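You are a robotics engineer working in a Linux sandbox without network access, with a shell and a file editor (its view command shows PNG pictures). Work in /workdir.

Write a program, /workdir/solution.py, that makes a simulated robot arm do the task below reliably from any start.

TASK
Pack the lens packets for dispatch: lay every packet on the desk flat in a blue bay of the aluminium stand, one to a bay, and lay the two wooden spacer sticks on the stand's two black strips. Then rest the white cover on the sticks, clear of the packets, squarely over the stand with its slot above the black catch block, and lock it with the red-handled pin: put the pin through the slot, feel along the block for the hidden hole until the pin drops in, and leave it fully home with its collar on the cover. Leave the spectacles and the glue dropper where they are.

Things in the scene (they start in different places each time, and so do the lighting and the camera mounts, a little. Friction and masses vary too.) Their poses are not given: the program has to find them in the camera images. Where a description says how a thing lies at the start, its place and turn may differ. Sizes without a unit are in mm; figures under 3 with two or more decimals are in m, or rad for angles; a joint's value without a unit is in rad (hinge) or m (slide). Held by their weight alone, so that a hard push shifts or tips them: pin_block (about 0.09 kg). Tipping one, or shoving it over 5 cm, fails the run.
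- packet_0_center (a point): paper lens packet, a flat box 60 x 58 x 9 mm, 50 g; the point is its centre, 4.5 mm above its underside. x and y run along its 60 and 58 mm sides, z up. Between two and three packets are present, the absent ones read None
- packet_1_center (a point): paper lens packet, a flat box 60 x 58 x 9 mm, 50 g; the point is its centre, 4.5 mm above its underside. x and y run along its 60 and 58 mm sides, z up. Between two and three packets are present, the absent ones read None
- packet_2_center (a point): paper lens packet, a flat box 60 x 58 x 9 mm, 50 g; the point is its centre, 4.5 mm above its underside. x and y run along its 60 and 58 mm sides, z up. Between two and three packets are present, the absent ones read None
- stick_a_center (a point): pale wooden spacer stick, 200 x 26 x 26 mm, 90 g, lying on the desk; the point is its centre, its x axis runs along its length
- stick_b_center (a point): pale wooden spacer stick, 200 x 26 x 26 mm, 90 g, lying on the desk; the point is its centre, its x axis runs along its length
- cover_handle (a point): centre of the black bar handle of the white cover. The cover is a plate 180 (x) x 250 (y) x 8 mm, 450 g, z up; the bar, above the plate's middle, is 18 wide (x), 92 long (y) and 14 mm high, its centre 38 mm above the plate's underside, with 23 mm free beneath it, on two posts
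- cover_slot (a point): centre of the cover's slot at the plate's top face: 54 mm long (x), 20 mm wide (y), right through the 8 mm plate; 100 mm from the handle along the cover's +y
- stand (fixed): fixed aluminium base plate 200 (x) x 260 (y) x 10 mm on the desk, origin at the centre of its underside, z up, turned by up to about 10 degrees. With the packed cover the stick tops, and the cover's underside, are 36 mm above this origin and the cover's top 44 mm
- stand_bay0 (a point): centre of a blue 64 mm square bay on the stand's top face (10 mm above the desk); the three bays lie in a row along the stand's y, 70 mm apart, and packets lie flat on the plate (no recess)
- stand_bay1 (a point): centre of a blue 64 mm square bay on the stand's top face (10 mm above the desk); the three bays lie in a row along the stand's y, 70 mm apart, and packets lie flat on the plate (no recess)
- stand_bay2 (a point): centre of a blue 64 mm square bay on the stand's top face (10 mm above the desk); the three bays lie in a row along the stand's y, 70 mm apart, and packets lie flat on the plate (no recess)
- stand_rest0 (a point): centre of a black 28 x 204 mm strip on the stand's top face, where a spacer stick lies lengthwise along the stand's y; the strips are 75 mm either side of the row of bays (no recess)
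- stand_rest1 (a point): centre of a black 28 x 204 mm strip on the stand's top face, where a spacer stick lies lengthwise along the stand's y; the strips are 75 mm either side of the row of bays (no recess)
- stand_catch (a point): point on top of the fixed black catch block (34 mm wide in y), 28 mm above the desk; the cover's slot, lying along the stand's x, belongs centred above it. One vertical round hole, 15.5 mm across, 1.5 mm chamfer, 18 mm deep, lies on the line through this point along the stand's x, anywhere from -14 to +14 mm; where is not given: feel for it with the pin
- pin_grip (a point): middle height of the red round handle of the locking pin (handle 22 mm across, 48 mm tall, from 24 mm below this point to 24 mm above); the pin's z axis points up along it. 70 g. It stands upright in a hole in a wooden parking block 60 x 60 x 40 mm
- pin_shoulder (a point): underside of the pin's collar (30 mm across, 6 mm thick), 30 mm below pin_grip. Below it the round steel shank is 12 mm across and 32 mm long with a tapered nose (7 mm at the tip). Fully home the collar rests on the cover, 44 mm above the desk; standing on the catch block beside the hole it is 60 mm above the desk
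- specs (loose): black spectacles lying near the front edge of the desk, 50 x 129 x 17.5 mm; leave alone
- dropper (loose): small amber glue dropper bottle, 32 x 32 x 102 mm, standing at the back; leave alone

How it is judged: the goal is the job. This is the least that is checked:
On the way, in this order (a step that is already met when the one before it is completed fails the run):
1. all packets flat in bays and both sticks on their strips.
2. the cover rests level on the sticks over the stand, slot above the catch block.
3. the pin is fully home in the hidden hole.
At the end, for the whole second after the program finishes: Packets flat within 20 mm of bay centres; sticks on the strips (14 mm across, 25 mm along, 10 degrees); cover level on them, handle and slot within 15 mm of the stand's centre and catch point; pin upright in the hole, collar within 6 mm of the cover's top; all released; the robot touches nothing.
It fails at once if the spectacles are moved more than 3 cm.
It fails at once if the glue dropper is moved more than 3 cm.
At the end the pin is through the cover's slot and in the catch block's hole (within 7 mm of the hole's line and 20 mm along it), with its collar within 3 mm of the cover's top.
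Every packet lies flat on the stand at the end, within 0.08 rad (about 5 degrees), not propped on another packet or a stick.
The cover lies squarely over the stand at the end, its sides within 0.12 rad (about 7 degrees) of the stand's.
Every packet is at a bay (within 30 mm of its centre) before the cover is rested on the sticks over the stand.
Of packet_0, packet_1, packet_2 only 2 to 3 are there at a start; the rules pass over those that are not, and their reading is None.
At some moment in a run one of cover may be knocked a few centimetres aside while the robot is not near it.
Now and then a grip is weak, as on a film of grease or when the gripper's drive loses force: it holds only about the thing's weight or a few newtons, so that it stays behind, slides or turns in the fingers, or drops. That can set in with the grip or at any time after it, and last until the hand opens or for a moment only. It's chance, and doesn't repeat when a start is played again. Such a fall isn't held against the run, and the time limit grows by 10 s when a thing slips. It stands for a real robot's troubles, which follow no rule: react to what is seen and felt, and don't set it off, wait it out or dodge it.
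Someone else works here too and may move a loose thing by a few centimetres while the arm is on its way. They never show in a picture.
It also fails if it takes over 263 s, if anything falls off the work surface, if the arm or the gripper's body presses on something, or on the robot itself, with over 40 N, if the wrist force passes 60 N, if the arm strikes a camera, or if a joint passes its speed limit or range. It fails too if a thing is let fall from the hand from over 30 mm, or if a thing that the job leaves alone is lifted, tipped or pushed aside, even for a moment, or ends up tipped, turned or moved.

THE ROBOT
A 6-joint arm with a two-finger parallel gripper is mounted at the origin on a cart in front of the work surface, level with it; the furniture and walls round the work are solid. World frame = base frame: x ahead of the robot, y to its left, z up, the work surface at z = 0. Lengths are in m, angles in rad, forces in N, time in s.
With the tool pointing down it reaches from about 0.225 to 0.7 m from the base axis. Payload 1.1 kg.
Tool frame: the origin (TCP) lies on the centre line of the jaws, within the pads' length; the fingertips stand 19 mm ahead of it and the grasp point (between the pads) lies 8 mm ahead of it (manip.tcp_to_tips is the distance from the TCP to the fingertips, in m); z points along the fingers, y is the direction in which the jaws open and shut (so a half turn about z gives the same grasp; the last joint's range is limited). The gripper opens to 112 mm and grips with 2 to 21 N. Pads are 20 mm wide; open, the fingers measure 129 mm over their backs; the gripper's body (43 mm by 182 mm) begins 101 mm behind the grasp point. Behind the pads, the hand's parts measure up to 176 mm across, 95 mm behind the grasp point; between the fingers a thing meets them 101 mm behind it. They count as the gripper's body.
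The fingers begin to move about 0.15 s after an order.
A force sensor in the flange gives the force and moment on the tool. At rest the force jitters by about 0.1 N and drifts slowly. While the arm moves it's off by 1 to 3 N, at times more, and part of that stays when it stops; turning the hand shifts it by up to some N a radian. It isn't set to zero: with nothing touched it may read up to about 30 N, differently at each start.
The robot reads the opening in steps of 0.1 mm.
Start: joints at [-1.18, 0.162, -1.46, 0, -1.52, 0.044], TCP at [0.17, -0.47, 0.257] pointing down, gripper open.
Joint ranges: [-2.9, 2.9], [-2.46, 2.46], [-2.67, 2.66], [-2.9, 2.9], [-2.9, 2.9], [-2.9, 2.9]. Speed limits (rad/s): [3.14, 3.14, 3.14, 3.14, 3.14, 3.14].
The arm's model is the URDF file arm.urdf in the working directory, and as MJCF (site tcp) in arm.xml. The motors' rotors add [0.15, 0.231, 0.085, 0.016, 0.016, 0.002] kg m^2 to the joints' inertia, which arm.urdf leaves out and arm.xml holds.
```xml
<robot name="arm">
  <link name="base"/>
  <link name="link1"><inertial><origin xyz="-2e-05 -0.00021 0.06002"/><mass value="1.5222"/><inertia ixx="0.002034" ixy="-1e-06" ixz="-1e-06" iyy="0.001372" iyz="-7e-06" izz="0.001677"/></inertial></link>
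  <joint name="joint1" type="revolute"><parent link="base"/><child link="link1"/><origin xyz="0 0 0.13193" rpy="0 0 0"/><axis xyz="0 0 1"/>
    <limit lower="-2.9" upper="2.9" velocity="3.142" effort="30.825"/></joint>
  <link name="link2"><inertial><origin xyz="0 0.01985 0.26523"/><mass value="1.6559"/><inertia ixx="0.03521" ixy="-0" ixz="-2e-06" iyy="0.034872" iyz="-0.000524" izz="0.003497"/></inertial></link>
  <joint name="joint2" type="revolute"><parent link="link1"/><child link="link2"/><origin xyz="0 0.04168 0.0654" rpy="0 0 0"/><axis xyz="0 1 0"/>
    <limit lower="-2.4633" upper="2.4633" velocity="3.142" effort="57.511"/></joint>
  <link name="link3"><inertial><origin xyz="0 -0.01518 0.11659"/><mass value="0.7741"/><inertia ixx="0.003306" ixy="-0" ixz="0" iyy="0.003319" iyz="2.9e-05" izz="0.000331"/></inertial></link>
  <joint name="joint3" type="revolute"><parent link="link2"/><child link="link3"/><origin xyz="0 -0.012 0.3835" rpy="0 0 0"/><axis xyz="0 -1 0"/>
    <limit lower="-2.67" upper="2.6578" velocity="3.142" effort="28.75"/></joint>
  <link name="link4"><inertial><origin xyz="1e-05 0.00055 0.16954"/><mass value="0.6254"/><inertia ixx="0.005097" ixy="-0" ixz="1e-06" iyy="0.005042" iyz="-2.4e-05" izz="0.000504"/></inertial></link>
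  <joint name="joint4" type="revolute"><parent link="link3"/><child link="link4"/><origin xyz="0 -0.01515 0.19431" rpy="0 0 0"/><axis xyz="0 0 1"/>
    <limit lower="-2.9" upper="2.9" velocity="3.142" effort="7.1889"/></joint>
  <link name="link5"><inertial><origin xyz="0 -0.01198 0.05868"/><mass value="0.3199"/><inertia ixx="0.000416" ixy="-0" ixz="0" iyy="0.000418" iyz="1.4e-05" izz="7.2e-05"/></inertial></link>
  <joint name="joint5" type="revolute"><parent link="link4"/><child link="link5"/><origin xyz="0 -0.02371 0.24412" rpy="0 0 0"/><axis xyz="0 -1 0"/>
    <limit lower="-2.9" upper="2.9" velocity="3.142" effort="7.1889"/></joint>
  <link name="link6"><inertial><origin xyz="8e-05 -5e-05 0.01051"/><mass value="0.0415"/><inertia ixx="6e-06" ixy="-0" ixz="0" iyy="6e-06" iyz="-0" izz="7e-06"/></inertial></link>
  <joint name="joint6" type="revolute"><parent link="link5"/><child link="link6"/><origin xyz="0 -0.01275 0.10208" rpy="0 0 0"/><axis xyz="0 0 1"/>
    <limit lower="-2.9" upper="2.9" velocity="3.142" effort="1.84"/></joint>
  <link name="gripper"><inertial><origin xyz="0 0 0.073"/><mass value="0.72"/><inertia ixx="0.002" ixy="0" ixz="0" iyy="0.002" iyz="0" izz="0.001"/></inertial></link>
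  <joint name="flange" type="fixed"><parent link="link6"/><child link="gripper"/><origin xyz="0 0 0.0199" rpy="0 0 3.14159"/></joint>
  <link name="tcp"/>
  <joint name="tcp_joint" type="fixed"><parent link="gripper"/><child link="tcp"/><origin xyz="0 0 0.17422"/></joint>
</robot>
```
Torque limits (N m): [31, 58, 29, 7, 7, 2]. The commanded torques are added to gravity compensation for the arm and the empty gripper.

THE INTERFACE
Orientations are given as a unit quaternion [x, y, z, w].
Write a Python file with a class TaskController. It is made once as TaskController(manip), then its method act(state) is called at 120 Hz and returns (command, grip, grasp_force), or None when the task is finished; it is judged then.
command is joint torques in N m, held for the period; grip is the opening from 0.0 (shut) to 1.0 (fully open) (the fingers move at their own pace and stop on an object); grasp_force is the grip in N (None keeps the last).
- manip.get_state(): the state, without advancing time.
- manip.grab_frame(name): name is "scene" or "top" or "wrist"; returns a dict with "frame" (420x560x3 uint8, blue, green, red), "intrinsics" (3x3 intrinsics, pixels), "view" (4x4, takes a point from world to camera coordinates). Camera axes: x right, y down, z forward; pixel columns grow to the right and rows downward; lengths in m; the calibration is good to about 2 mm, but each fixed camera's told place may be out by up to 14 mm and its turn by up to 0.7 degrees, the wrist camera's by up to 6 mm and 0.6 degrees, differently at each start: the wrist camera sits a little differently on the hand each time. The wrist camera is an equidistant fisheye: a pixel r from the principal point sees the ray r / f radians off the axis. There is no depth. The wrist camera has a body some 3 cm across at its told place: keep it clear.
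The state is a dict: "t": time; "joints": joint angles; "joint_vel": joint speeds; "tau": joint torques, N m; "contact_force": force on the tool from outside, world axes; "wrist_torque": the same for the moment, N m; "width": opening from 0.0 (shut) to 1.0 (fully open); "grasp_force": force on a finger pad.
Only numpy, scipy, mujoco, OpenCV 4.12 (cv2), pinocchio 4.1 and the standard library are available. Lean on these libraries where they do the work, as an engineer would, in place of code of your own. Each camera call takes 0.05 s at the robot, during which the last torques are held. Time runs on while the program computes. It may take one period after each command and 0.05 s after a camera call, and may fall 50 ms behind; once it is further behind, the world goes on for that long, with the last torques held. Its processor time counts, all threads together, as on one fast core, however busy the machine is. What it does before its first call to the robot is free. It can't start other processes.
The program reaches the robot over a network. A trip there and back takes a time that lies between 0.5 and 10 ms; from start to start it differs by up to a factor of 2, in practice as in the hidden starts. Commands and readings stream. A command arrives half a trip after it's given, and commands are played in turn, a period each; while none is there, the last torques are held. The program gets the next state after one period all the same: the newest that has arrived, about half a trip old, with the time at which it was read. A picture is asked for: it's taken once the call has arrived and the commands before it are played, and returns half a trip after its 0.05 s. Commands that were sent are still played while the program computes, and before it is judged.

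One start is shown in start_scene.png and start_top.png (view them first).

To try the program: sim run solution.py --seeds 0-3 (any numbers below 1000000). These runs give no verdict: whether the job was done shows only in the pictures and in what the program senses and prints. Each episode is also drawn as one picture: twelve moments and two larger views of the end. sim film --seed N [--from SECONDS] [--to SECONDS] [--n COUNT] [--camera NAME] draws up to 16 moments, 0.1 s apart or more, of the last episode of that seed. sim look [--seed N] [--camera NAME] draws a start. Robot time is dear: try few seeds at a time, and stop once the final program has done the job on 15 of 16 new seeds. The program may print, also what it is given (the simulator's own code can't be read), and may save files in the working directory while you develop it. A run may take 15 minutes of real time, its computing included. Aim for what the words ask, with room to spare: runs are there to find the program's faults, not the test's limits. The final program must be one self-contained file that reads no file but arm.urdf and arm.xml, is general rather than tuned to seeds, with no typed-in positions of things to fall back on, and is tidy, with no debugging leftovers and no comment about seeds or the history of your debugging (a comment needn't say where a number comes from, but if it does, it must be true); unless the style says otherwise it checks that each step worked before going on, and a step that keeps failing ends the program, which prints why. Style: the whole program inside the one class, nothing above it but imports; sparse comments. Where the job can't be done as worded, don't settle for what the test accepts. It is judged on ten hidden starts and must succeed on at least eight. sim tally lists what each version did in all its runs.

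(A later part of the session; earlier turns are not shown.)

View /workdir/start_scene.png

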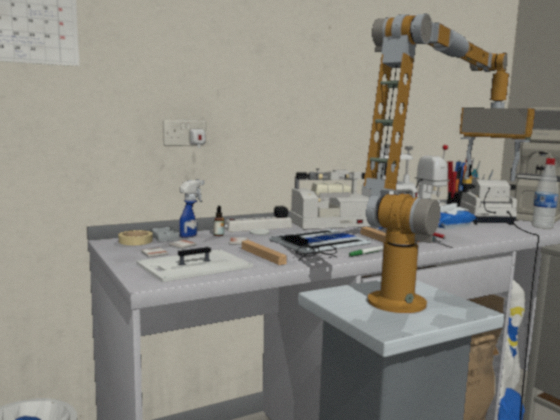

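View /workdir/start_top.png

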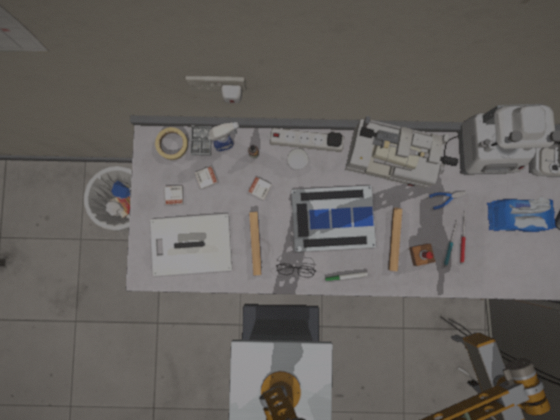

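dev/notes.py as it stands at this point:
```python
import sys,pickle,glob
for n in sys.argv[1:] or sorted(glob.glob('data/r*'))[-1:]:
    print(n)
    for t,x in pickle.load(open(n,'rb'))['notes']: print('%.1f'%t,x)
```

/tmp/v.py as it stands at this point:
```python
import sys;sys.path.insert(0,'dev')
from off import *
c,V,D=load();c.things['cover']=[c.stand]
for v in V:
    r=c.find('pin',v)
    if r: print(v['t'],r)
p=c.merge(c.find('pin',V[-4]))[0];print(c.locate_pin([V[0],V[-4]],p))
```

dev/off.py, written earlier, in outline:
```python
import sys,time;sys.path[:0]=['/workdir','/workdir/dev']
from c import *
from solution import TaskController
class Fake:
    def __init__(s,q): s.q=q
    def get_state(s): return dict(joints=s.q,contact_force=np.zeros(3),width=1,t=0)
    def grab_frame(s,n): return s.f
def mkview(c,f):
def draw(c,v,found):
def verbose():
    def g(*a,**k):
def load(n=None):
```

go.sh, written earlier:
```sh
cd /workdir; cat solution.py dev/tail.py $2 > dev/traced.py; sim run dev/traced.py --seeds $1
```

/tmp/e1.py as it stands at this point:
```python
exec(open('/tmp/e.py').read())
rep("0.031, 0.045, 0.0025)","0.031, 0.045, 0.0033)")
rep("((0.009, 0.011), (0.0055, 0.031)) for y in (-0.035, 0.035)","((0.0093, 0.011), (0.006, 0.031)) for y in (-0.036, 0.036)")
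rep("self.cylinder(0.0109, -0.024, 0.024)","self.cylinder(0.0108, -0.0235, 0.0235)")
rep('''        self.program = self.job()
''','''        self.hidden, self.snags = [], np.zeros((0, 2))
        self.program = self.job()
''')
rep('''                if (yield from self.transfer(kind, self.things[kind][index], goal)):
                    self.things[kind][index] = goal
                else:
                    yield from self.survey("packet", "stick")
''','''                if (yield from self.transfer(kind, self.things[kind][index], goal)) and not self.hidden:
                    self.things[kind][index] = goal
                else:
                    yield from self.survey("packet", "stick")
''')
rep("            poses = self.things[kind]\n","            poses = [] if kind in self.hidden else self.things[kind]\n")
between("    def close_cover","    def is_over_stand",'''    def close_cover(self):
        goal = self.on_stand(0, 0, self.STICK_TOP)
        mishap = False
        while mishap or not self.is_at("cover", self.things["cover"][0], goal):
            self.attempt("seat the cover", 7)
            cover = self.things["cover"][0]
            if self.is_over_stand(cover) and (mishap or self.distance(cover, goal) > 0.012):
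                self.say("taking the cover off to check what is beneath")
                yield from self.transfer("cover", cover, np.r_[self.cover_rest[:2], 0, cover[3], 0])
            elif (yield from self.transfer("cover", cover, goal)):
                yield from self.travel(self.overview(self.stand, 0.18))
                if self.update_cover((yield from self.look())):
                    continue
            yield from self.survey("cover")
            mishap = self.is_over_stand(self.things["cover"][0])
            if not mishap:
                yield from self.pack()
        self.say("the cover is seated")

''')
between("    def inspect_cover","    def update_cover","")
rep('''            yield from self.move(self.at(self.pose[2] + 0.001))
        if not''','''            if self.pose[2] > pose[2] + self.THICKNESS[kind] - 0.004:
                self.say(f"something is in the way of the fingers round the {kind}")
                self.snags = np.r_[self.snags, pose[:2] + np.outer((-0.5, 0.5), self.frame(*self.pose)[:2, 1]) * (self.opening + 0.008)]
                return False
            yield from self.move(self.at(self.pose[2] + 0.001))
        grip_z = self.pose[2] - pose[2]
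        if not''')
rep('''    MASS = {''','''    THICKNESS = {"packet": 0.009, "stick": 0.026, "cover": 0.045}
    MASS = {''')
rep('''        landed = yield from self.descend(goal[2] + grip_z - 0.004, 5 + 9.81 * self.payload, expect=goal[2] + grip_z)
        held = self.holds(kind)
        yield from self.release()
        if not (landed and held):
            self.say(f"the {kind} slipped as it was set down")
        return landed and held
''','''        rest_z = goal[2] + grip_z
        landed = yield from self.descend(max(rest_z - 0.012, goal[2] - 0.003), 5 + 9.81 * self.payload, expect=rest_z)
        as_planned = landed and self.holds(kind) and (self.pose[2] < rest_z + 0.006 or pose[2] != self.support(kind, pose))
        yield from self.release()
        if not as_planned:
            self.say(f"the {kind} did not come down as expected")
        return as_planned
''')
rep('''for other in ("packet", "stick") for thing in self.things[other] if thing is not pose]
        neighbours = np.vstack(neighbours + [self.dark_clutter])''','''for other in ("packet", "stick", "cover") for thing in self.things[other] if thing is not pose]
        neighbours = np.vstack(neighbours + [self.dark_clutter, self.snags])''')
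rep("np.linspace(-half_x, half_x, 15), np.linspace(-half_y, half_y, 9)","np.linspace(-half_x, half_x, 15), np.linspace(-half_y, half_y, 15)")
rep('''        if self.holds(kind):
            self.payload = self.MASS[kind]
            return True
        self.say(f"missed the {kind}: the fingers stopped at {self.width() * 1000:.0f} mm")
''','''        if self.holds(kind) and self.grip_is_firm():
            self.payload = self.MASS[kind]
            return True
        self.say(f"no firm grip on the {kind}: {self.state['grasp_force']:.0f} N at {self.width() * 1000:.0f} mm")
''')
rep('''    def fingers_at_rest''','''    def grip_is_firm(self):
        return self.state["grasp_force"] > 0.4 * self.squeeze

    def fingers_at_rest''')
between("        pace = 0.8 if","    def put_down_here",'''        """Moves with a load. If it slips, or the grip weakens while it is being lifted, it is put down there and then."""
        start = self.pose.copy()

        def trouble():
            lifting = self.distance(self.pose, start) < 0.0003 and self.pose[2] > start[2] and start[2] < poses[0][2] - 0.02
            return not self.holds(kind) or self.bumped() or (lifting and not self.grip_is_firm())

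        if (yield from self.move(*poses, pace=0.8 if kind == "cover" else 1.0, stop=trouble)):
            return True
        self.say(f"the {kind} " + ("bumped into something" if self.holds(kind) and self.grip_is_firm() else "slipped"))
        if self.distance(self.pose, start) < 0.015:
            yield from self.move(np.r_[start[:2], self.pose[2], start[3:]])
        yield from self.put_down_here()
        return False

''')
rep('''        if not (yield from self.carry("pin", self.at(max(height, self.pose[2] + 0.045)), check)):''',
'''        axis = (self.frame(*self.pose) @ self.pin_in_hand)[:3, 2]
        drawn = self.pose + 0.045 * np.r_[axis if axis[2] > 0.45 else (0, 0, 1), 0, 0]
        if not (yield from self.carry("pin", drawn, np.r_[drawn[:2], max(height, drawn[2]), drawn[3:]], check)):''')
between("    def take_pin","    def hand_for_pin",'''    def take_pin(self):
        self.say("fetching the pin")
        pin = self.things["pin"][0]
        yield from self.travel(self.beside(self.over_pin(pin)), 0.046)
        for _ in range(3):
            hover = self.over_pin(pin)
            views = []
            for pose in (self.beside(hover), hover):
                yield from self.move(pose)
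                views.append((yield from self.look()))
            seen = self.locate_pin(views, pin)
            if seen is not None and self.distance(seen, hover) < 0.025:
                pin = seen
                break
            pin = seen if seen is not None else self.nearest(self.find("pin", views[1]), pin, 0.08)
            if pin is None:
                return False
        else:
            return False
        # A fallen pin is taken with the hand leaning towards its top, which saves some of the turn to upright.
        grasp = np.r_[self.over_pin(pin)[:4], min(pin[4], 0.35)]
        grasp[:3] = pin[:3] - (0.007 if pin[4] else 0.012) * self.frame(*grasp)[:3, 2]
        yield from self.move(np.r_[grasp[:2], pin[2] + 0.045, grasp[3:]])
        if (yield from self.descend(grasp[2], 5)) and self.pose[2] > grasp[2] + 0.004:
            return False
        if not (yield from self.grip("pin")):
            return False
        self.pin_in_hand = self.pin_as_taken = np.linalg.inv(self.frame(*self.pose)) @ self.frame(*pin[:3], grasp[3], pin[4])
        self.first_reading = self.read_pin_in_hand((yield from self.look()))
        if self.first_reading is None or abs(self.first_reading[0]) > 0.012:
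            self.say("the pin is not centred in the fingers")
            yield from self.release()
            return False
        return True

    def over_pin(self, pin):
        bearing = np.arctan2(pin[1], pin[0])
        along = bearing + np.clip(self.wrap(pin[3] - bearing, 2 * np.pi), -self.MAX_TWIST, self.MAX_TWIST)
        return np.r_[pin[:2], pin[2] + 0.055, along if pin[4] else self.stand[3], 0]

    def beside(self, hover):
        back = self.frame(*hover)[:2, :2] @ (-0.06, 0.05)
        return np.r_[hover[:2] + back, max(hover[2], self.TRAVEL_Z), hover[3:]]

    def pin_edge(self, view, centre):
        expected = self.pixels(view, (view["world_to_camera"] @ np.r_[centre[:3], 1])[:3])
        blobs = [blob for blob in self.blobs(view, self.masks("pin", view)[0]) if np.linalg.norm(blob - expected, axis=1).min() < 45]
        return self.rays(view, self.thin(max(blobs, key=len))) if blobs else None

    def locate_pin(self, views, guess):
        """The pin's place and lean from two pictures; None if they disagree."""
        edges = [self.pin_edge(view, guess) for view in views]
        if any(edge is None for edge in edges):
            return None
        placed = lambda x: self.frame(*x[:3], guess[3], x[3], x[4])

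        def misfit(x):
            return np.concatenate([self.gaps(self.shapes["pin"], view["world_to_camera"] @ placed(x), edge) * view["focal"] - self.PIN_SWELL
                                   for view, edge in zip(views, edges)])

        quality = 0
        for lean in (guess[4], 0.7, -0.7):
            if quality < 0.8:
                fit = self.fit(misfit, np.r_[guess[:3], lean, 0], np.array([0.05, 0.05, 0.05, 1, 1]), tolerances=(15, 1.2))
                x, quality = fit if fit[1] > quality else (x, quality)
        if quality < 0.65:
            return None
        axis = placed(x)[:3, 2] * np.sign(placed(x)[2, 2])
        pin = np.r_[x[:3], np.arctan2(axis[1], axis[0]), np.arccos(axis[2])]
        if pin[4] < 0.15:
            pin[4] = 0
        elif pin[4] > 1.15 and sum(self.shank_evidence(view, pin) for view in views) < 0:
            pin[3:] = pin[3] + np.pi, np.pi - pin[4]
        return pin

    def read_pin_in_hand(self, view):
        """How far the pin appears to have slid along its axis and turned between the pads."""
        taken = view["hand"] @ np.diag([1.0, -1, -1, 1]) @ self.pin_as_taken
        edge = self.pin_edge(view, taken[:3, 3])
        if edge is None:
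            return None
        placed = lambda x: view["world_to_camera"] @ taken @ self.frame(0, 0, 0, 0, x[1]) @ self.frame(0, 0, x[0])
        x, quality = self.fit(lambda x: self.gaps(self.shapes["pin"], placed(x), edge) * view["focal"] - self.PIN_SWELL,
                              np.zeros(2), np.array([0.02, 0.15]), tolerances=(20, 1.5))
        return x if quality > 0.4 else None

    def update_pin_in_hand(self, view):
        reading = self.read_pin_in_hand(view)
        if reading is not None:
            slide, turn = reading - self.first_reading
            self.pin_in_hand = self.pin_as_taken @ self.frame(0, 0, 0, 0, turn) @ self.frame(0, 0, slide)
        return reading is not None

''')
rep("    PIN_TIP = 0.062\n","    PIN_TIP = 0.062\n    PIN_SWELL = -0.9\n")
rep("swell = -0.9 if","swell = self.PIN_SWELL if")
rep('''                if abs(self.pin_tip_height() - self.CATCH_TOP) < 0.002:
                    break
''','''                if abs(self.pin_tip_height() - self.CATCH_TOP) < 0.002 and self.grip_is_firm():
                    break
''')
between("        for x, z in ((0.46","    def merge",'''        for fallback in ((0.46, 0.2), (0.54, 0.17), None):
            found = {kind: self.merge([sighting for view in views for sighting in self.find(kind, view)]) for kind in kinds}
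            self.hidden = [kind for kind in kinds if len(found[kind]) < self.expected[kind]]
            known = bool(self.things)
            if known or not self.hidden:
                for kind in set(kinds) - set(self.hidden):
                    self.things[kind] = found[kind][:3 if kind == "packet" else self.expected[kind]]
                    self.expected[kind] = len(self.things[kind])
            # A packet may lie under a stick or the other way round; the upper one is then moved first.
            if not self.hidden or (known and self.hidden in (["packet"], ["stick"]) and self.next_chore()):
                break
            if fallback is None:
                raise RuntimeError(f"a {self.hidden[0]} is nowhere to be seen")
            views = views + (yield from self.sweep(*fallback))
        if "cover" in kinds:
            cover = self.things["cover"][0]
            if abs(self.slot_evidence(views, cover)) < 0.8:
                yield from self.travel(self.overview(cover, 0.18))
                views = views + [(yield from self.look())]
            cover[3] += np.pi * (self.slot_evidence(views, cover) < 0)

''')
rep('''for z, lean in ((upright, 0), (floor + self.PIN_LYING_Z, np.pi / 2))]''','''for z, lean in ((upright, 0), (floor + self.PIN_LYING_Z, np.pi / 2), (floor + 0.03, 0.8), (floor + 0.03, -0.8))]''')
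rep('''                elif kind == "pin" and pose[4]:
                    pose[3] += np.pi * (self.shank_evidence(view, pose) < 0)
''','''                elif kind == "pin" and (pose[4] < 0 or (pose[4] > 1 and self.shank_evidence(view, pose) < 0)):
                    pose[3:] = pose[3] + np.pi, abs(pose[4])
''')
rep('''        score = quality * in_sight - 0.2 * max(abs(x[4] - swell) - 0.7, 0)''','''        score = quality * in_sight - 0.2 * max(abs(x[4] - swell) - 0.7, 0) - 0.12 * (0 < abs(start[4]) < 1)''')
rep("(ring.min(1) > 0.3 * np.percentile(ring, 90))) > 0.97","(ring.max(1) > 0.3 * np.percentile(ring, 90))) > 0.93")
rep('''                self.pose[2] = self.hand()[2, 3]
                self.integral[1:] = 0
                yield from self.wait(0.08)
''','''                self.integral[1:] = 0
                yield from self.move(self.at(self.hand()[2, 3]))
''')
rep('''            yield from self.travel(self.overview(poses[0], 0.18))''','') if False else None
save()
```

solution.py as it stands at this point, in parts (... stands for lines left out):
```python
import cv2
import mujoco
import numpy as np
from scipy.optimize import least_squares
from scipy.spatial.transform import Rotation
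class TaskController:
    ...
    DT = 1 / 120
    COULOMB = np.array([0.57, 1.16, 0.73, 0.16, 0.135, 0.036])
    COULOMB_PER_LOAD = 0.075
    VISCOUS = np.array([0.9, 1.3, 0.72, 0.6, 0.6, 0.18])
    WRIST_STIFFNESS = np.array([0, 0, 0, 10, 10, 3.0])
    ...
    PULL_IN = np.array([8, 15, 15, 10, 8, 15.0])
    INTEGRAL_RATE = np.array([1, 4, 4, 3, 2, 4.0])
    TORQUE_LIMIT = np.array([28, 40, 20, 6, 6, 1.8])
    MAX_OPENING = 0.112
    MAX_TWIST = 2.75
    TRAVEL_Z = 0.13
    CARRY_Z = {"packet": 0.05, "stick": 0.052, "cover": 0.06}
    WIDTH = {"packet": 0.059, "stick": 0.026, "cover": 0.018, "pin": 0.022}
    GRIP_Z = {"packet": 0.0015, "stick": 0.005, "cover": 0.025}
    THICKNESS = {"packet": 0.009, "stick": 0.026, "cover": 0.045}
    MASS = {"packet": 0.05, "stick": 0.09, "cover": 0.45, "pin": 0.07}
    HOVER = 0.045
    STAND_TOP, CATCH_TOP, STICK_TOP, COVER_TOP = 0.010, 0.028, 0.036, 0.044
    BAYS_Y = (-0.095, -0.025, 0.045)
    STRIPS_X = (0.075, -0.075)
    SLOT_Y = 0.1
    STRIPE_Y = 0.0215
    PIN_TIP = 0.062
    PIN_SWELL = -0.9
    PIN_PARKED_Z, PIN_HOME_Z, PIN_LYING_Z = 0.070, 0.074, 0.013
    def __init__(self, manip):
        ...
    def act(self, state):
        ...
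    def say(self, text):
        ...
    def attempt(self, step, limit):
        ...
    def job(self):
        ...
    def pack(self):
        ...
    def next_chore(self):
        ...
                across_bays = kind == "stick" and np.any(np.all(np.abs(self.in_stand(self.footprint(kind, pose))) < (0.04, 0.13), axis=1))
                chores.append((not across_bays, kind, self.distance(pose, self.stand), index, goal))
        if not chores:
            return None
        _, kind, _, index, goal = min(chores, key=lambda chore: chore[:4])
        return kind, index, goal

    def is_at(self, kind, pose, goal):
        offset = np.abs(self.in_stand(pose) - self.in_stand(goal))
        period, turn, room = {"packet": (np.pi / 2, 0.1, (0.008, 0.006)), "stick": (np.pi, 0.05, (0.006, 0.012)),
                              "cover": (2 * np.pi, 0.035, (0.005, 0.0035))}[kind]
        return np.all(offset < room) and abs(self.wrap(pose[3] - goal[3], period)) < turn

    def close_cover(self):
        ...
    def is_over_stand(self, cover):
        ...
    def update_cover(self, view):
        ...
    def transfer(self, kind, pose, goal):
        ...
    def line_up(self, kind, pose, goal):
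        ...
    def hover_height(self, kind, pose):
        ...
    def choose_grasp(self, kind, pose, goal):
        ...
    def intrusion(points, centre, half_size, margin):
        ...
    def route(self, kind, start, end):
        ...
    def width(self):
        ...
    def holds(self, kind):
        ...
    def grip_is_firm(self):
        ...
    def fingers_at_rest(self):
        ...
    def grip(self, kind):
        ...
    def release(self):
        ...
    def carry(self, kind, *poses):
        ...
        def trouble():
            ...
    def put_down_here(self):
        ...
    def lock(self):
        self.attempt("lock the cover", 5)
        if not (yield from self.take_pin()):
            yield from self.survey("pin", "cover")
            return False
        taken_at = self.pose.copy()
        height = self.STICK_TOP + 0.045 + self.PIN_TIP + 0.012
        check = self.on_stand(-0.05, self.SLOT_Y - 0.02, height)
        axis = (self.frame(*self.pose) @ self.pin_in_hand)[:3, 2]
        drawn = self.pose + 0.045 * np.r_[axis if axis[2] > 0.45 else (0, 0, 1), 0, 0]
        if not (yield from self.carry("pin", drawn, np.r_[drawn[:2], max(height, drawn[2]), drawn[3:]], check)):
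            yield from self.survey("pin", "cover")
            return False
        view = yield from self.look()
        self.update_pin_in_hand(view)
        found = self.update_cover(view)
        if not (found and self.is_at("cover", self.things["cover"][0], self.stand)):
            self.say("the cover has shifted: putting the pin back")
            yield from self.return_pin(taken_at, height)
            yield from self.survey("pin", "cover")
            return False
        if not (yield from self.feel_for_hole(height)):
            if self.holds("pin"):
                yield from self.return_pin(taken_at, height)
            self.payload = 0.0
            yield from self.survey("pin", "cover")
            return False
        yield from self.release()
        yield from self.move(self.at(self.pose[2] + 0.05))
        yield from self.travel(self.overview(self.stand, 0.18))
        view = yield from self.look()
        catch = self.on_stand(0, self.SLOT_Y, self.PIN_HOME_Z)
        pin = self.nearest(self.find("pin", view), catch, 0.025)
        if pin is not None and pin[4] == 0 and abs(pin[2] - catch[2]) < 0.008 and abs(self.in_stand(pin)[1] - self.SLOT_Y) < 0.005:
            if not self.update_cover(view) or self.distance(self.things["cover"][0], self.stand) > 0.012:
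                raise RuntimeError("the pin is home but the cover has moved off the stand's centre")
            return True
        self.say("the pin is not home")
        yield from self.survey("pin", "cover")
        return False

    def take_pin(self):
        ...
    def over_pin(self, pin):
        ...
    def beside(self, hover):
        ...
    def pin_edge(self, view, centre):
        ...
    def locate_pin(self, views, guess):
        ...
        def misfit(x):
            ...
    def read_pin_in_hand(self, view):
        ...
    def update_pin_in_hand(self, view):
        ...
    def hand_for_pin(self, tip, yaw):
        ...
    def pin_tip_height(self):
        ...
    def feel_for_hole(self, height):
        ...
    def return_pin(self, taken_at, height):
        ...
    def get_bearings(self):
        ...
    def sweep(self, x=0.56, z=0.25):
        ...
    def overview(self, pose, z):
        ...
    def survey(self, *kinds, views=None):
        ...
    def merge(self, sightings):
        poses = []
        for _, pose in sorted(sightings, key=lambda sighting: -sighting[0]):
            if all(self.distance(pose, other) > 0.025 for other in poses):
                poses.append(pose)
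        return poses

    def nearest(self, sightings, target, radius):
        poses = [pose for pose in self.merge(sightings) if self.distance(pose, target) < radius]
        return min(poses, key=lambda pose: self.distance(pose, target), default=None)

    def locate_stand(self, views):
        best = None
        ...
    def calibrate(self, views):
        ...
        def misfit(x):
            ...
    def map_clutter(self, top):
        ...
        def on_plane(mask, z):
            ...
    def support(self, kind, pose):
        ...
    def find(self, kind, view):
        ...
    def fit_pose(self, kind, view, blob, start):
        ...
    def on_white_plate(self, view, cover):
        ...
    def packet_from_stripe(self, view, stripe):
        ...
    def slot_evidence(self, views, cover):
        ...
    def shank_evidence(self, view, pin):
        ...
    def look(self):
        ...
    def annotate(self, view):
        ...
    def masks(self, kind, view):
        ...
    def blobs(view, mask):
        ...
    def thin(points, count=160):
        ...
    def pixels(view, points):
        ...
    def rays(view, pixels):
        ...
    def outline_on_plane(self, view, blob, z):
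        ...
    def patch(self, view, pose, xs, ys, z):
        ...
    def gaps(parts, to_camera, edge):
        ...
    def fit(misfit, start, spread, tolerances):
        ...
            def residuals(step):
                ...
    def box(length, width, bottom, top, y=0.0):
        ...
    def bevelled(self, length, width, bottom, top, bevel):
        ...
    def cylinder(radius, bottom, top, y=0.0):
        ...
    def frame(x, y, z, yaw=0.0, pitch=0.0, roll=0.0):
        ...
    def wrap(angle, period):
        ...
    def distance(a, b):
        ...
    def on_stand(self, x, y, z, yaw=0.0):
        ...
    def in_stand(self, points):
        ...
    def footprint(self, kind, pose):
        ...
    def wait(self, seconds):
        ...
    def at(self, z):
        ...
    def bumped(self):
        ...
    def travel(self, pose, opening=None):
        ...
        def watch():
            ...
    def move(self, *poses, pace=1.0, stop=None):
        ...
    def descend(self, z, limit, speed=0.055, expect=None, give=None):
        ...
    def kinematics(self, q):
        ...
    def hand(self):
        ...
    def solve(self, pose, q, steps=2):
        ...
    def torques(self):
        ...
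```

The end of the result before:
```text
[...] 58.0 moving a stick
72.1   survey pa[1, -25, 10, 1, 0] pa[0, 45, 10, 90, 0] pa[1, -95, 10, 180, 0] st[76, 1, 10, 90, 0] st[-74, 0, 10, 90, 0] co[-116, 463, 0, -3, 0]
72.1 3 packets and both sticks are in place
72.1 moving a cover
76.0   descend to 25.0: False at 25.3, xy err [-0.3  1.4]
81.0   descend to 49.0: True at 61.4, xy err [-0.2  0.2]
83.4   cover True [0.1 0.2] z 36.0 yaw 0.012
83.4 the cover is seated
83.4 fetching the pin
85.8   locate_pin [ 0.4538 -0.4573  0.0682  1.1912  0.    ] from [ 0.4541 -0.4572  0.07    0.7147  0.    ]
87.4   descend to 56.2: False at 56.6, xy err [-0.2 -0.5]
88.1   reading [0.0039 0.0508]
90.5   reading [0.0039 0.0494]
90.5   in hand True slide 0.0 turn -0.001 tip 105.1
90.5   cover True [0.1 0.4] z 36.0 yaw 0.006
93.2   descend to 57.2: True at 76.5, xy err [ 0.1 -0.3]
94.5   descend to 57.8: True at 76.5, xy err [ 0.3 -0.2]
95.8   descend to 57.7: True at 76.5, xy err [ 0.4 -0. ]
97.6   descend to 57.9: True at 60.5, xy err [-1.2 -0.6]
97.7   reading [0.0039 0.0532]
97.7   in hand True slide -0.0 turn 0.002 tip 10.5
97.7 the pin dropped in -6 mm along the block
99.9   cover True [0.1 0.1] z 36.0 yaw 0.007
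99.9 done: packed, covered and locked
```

```bash
cd /workdir; cat > /tmp/e1.py <<'EOF'
exec(open('/tmp/e.py').read())
rep('''            found = {kind: self.merge([sighting for view in views for sighting in self.find(kind, view)]) for kind in kinds}
''','''            found = {kind: self.merge(*(self.find(kind, view) for view in views)) for kind in kinds}
''')
between("    def merge","    def nearest",'''    def merge(self, *pictures):
        """The best sighting of each thing, allowing for its having been moved between two pictures."""
        kept = []
        sightings = [(score, number, pose) for number, picture in enumerate(pictures) for score, pose in picture]
        for _, number, pose in sorted(sightings, key=lambda sighting: -sighting[0]):
            if all(self.distance(pose, other) > (0.02 if source == number else 0.055) for source, other in kept):
                kept.append((number, pose))
        return [pose for _, pose in kept]

''')
rep('''            found = {kind: self.merge(*(self.find(kind, view) for view in views)) for kind in kinds}
''','''            sightings = {kind: [self.find(kind, view) for view in views] for kind in kinds}
            found = {kind: self.merge(*sightings[kind]) for kind in kinds}
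            if "packet" in kinds:
                self.expected["packet"] = min(3, max(self.expected["packet"], *(len(self.merge(picture)) for picture in sightings["packet"])))
''')
rep('''                    self.expected[kind] = len(self.things[kind])
''','')
rep('''            pin[4] = 0
''','''            pin[4] = 0
            pin[2] = self.PIN_PARKED_Z if abs(pin[2] - self.PIN_PARKED_Z) < 0.003 else pin[2]
''')
rep("def is_at(self, kind, pose, goal):","def is_at(self, kind, pose, goal, slack=0.0):")
rep("np.all(offset < room)","np.all(offset - slack < room)")
rep('''self.things["cover"][0], self.stand)):
            self.say("the cover has''','''self.things["cover"][0], self.stand, slack=0.0015)):
            self.say("the cover has''')
save()
EOF
python /tmp/e1.py
cat > dev/inj.py <<'EOF'

_T=TaskController
class TaskController(_T):
    DROPS=PLAN
    def __init__(s,m):
        s.drops=dict(s.DROPS); super().__init__(m)
    def carry(s,kind,*poses):
        f=s.drops.pop(kind,None); g=super().carry(kind,*poses); d0=s.distance(s.pose,poses[-1]); k=0
        while True:
            try: next(g)
            except StopIteration as e: return e.value
            if f is not None and k==0 and s.distance(s.pose,poses[-1])<f*d0:
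                k=1; s.say('INJECT drop '+kind); s.opening=s.width()+.02
            if k:
                k+=1
                if k==16: s.opening=0.
                if k>=16: s.opening=0.
            yield
EOF
sed "s/PLAN/{'packet':.5,'stick':.25,'cover':.3,'pin':.7}/" dev/inj.py > /tmp/i.py; sh dev/go.sh 5 /tmp/i.py | grep -v '^    \['; python dev/notes.py | grep -v 'descend to \(1.5\|5.0\|7.0\)\|grip .* 21.0'
```

```text
seed 5: stopped at 260.24 s: the program stopped with an error, or used up its computing time (260.24 s, 5.75 s of it while the program computed)
  peaks (forces smoothed over 0.04 s; joint_speed as a share of its limit): {'wrist_N': 14.06, 'joint_speed': 0.82}; upsets: ['cover knocked at 21.4 s']
  printed:
    Traceback (most recent call last):
      File "/workdir/dev/traced.py", line 1061, in act
        pickle.dump(dict(log=s.log,F=s.rec,notes=s.notes,top=s.topf,mount=s.mount,correction=s.correction,white=s.white,stand=s.stand),open(n,'wb'))
        ~~~~~~~~~~~^^^^^^^^^^^^^^^^^^^^^^^^^^^^^^^^^^^^^^^^^^^^^^^^^^^^^^^^^^^^^^^^^^^^^^^^^^^^^^^^^^^^^^^^^^^^^^^^^^^^^^^^^^^^^^^^^^^^^^^^^^^^^^^^^
    OSError: [Errno 27] File too large
    data/r1799219671.96.pkl
seed 5 drawn, picture: /workdir/pics/film_11_5.png
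1 run
data/r1799219671.96.pkl
Traceback (most recent call last):
  File "/workdir/dev/notes.py", line 4, in <module>
    for t,x in pickle.load(open(n,'rb'))['notes']: print('%.1f'%t,x)
               ~~~~~~~~~~~^^^^^^^^^^^^^^
_pickle.UnpicklingError: pickle data was truncated
```

```bash
cd /workdir; ls -la data | tail -3; cat > /tmp/v.py <<'EOF'
import pickle,glob,io
n=sorted(glob.glob('data/r*'))[-1]
u=pickle._Unpickler(open(n,'rb'))
try: u.load()
except Exception as e: print(e)
st=u.metastack+[u.stack]
log=None;F=None
for s in st:
    for i,x in enumerate(s):
        if x=='log' if isinstance(x,str) else False: log=s[i+1]
F=[x for s in st for x in s if isinstance(x,dict) and 'name' in x]
print(len(log),len(F),[round(f['t'],1) for f in F])
pickle.dump((log,F),open('/tmp/part.pkl','wb'))
import numpy as np
for f in F: print('%.1f'%f['t'],f['pose'].round(3))
EOF
python /tmp/v.py
```

View /workdir/pics/film_11_5.png

```text
-rw-r--r-- 1 agent agent  9813504 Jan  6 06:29 s1799216951.90.pkl
-rw-r--r-- 1 agent agent  9813504 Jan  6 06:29 s1799216987.30.pkl
-rw-r--r-- 1 agent agent  9813504 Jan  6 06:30 s1799217022.33.pkl

29899 83 [1.9, 3.2, 4.4, 5.6, 8.3, 10.0, 11.7, 15.1, 21.5, 22.8, 24.0, 25.2, 28.0, 32.8, 34.1, 35.3, 36.5, 39.3, 46.5, 55.1, 58.5, 59.8, 61.0, 62.2, 65.6, 74.2, 80.6, 81.8, 83.0, 84.3, 86.8, 93.4, 101.1, 102.3, 103.5, 104.7, 107.5, 116.2, 117.4, 118.6, 119.8, 122.7, 131.6, 132.8, 134.0, 135.2, 136.0, 137.2, 138.5, 139.7, 142.1, 150.6, 152.2, 153.0, 155.3, 158.5, 159.7, 160.9, 162.2, 164.7, 165.5, 170.8, 173.7, 179.3, 181.9, 183.6, 185.3, 187.2, 187.9, 188.7, 190.8, 191.5, 192.3, 194.4, 195.1, 195.9, 197.7, 199.3, 200.9, 202.5, 204.6, 205.4, 206.1]
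1.9 [ 0.56 -0.33  0.25  0.    0.  ]
3.2 [ 0.56 -0.11  0.25  0.    0.  ]
4.4 [0.56 0.11 0.25 0.   0.  ]
5.6 [0.56 0.33 0.25 0.   0.  ]
8.3 [ 0.551 -0.156  0.075  1.502  0.   ]
10.0 [ 0.514 -0.118  0.075 -0.069  0.   ]
11.7 [ 0.556 -0.086  0.075 -1.64   0.   ]
15.1 [ 0.668  0.099  0.05  -1.886  0.   ]
21.5 [ 0.56 -0.33  0.25  0.    0.  ]
22.8 [ 0.56 -0.11  0.25  0.    0.  ]
24.0 [0.56 0.11 0.25 0.   0.  ]
25.2 [0.56 0.33 0.25 0.   0.  ]
28.0 [ 0.55  -0.152  0.06   1.518  0.   ]
32.8 [ 0.56 -0.33  0.25  0.    0.  ]
34.1 [ 0.56 -0.11  0.25  0.    0.  ]
35.3 [0.56 0.11 0.25 0.   0.  ]
36.5 [0.56 0.33 0.25 0.   0.  ]
39.3 [ 0.55  -0.152  0.06   1.515  0.   ]
46.5 [0.648 0.237 0.05  2.73  0.   ]
55.1 [0.606 0.358 0.05  1.591 0.   ]
58.5 [0.56 0.33 0.25 0.   0.  ]
59.8 [0.56 0.11 0.25 0.   0.  ]
61.0 [ 0.56 -0.11  0.25  0.    0.  ]
62.2 [ 0.56 -0.33  0.25  0.    0.  ]
65.6 [ 0.605  0.358  0.05  -0.     0.   ]
74.2 [ 0.523 -0.287  0.05  -0.298  0.   ]
80.6 [ 0.56 -0.33  0.25  0.    0.  ]
81.8 [ 0.56 -0.11  0.25  0.    0.  ]
83.0 [0.56 0.11 0.25 0.   0.  ]
84.3 [0.56 0.33 0.25 0.   0.  ]
86.8 [ 0.629 -0.109  0.06  -1.552  0.   ]
93.4 [0.492 0.093 0.05  0.08  0.   ]
101.1 [ 0.56 -0.33  0.25  0.    0.  ]
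102.3 [ 0.56 -0.11  0.25  0.    0.  ]
103.5 [0.56 0.11 0.25 0.   0.  ]
104.7 [0.56 0.33 0.25 0.   0.  ]
107.5 [ 0.486  0.317  0.075 -1.566  0.   ]
116.2 [ 0.56 -0.33  0.25  0.    0.  ]
117.4 [ 0.56 -0.11  0.25  0.    0.  ]
118.6 [0.56 0.11 0.25 0.   0.  ]
119.8 [0.56 0.33 0.25 0.   0.  ]
122.7 [ 0.546 -0.042  0.111  1.507  0.   ]
131.6 [0.56 0.33 0.25 0.   0.  ]
132.8 [0.56 0.11 0.25 0.   0.  ]
134.0 [ 0.56 -0.11  0.25  0.    0.  ]
135.2 [ 0.56 -0.33  0.25  0.    0.  ]
136.0 [ 0.56 -0.33  0.25  0.    0.  ]
137.2 [ 0.56 -0.11  0.25  0.    0.  ]
138.5 [0.56 0.11 0.25 0.   0.  ]
139.7 [0.56 0.33 0.25 0.   0.  ]
142.1 [0.425 0.332 0.075 1.503 0.   ]
150.6 [ 0.487 -0.091  0.18  -0.064  0.   ]
152.2 [ 0.335 -0.386  0.13  -0.064  0.   ]
153.0 [ 0.392 -0.439  0.125 -0.064  0.   ]
155.3 [ 0.392 -0.439  0.058 -0.064  0.   ]
158.5 [ 0.56 -0.33  0.25  0.    0.  ]
159.7 [ 0.56 -0.11  0.25  0.    0.  ]
160.9 [0.56 0.11 0.25 0.   0.  ]
162.2 [0.56 0.33 0.25 0.   0.  ]
164.7 [ 0.557 -0.02   0.13  -1.841  0.   ]
165.5 [ 0.493 -0.065  0.112 -1.841  0.   ]
170.8 [ 0.492 -0.068  0.048  1.337  0.35 ]
173.7 [ 0.507 -0.012  0.155 -0.064  0.   ]
179.3 [ 0.558 -0.002  0.104 -1.635 -1.28 ]
181.9 [ 0.564 -0.002  0.088 -1.635 -1.094]
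183.6 [ 0.57  -0.002  0.088 -1.635 -1.102]
185.3 [ 5.520e-01 -1.000e-03  8.800e-02 -1.635e+00 -1.093e+00]
187.2 [ 0.546 -0.     0.065 -1.635 -1.096]
187.9 [ 5.460e-01  1.000e-03  5.800e-02 -1.635e+00 -1.096e+00]
188.7 [ 0.546  0.003  0.051 -1.635 -1.096]
190.8 [ 0.543 -0.     0.067 -1.635 -1.097]
191.5 [ 5.430e-01  1.000e-03  5.900e-02 -1.635e+00 -1.097e+00]
192.3 [ 0.543  0.003  0.052 -1.635 -1.097]
194.4 [ 5.490e-01  1.000e-03  6.600e-02 -1.635e+00 -1.090e+00]
195.1 [ 0.549  0.002  0.059 -1.635 -1.09 ]
195.9 [ 0.549  0.004  0.052 -1.635 -1.09 ]
197.7 [ 0.555  0.     0.088 -1.635 -1.089]
199.3 [ 0.561 -0.     0.088 -1.635 -1.1  ]
200.9 [ 0.567 -0.     0.088 -1.635 -1.102]
202.5 [ 5.730e-01 -1.000e-03  8.800e-02 -1.635e+00 -1.100e+00]
204.6 [ 0.543 -0.002  0.065 -1.635 -1.092]
205.4 [ 0.543  0.     0.058 -1.635 -1.092]
206.1 [ 0.543  0.002  0.051 -1.635 -1.092]
```

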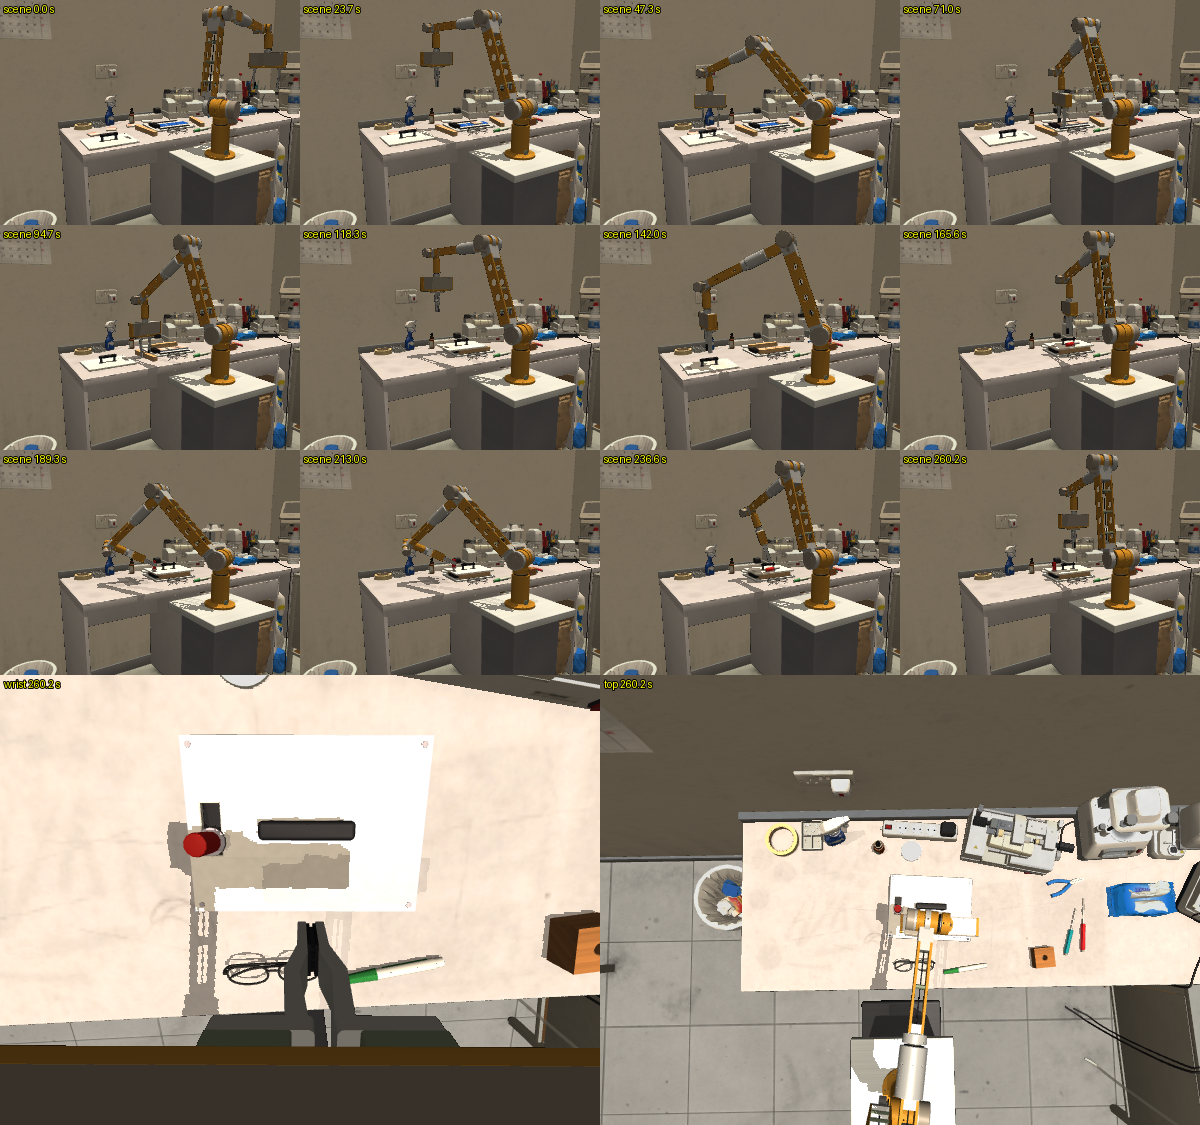

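```bash
cd /workdir; rm data/r1799219671.96.pkl; cat > /tmp/l.py <<'EOF'
import sys;sys.path.insert(0,'dev')
from off import *
log,F=pickle.load(open('/tmp/part.pkl','rb'));L=np.array(log)
c=TaskController(Fake(F[4]['q']));c.mount=np.linalg.inv(F[4]['view']@c.hand())
Ms=[np.linalg.inv(f['view']@c.kinematics(f['q'])[0]) for f in F];c.mount=np.median(Ms,0)
V=[dict(mkview(c,f),t=f['t']) for f in F];c.white=np.median([v['tint'] for v in V[:4]],0);c.stand=c.locate_stand(V[:4]);c.calibrate(V[:7]);[c.annotate(v) for v in V];c.things['cover']=[c.stand]
EOF
cat > /tmp/v.py <<'EOF'
exec(open('/tmp/l.py').read())
sheet(c,[V[i] for i in (12,28,41,56,59,60,61,62,63,64,67,69)],kinds=('packet','stick','cover','pin'))
p=c.merge(c.find('pin',V[57]),c.find('pin',V[56]))[0];print(p,c.locate_pin(V[59:61],p),[c.shank_evidence(v,p) for v in V[55:61]])
s=L[(L[:,0]>176)&(L[:,0]<193)]
plot([('F',(s[:,24:27]-s[0,24:27]).T),('z',s[:,21]),('xy',(s[:,19:21]-s[0,19:21]).T),('w',s[:,27]),('g',s[:,28])],'/tmp/b.png')
EOF
python /tmp/v.py
```

View /tmp/a.png

View /tmp/b.png

```text
[ 0.4929 -0.065   0.057   4.4419  1.5708] [ 0.4924 -0.0653  0.0551  1.3365  1.6463] [np.float32(-134.98152), np.float32(1.3621063), np.float32(-134.87453), np.float32(0.0), np.float32(-248.15007), np.float32(-205.11433)]
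Traceback (most recent call last):
  File "/tmp/v.py", line 5, in <module>
    plot([('F',(s[:,24:27]-s[0,24:27]).T),('z',s[:,21]),('xy',(s[:,19:21]-s[0,19:21]).T),('w',s[:,27]),('g',s[:,28])],'/tmp/b.png')
    ~~~~^^^^^^^^^^^^^^^^^^^^^^^^^^^^^^^^^^^^^^^^^^^^^^^^^^^^^^^^^^^^^^^^^^^^^^^^^^^^^^^^^^^^^^^^^^^^^^^^^^^^^^^^^^^^^^^^^^^^^^^^^^^
  File "/workdir/dev/c.py", line 15, in plot
    y0=int(H-5-(0-lo)/(hi-lo)*(H-10));cv2.line(im,(0,y0),(W,y0),(200,200,200))
                                      ~~~~~~~~^^^^^^^^^^^^^^^^^^^^^^^^^^^^^^^^
cv2.error: OpenCV(4.12.0) :-1: error: (-5:Bad argument) in function 'line'
> Overload resolution failed:
>  - Can't parse 'pt1'. Sequence item with index 1 has a wrong type
>  - Can't parse 'pt1'. Sequence item with index 1 has a wrong type
```

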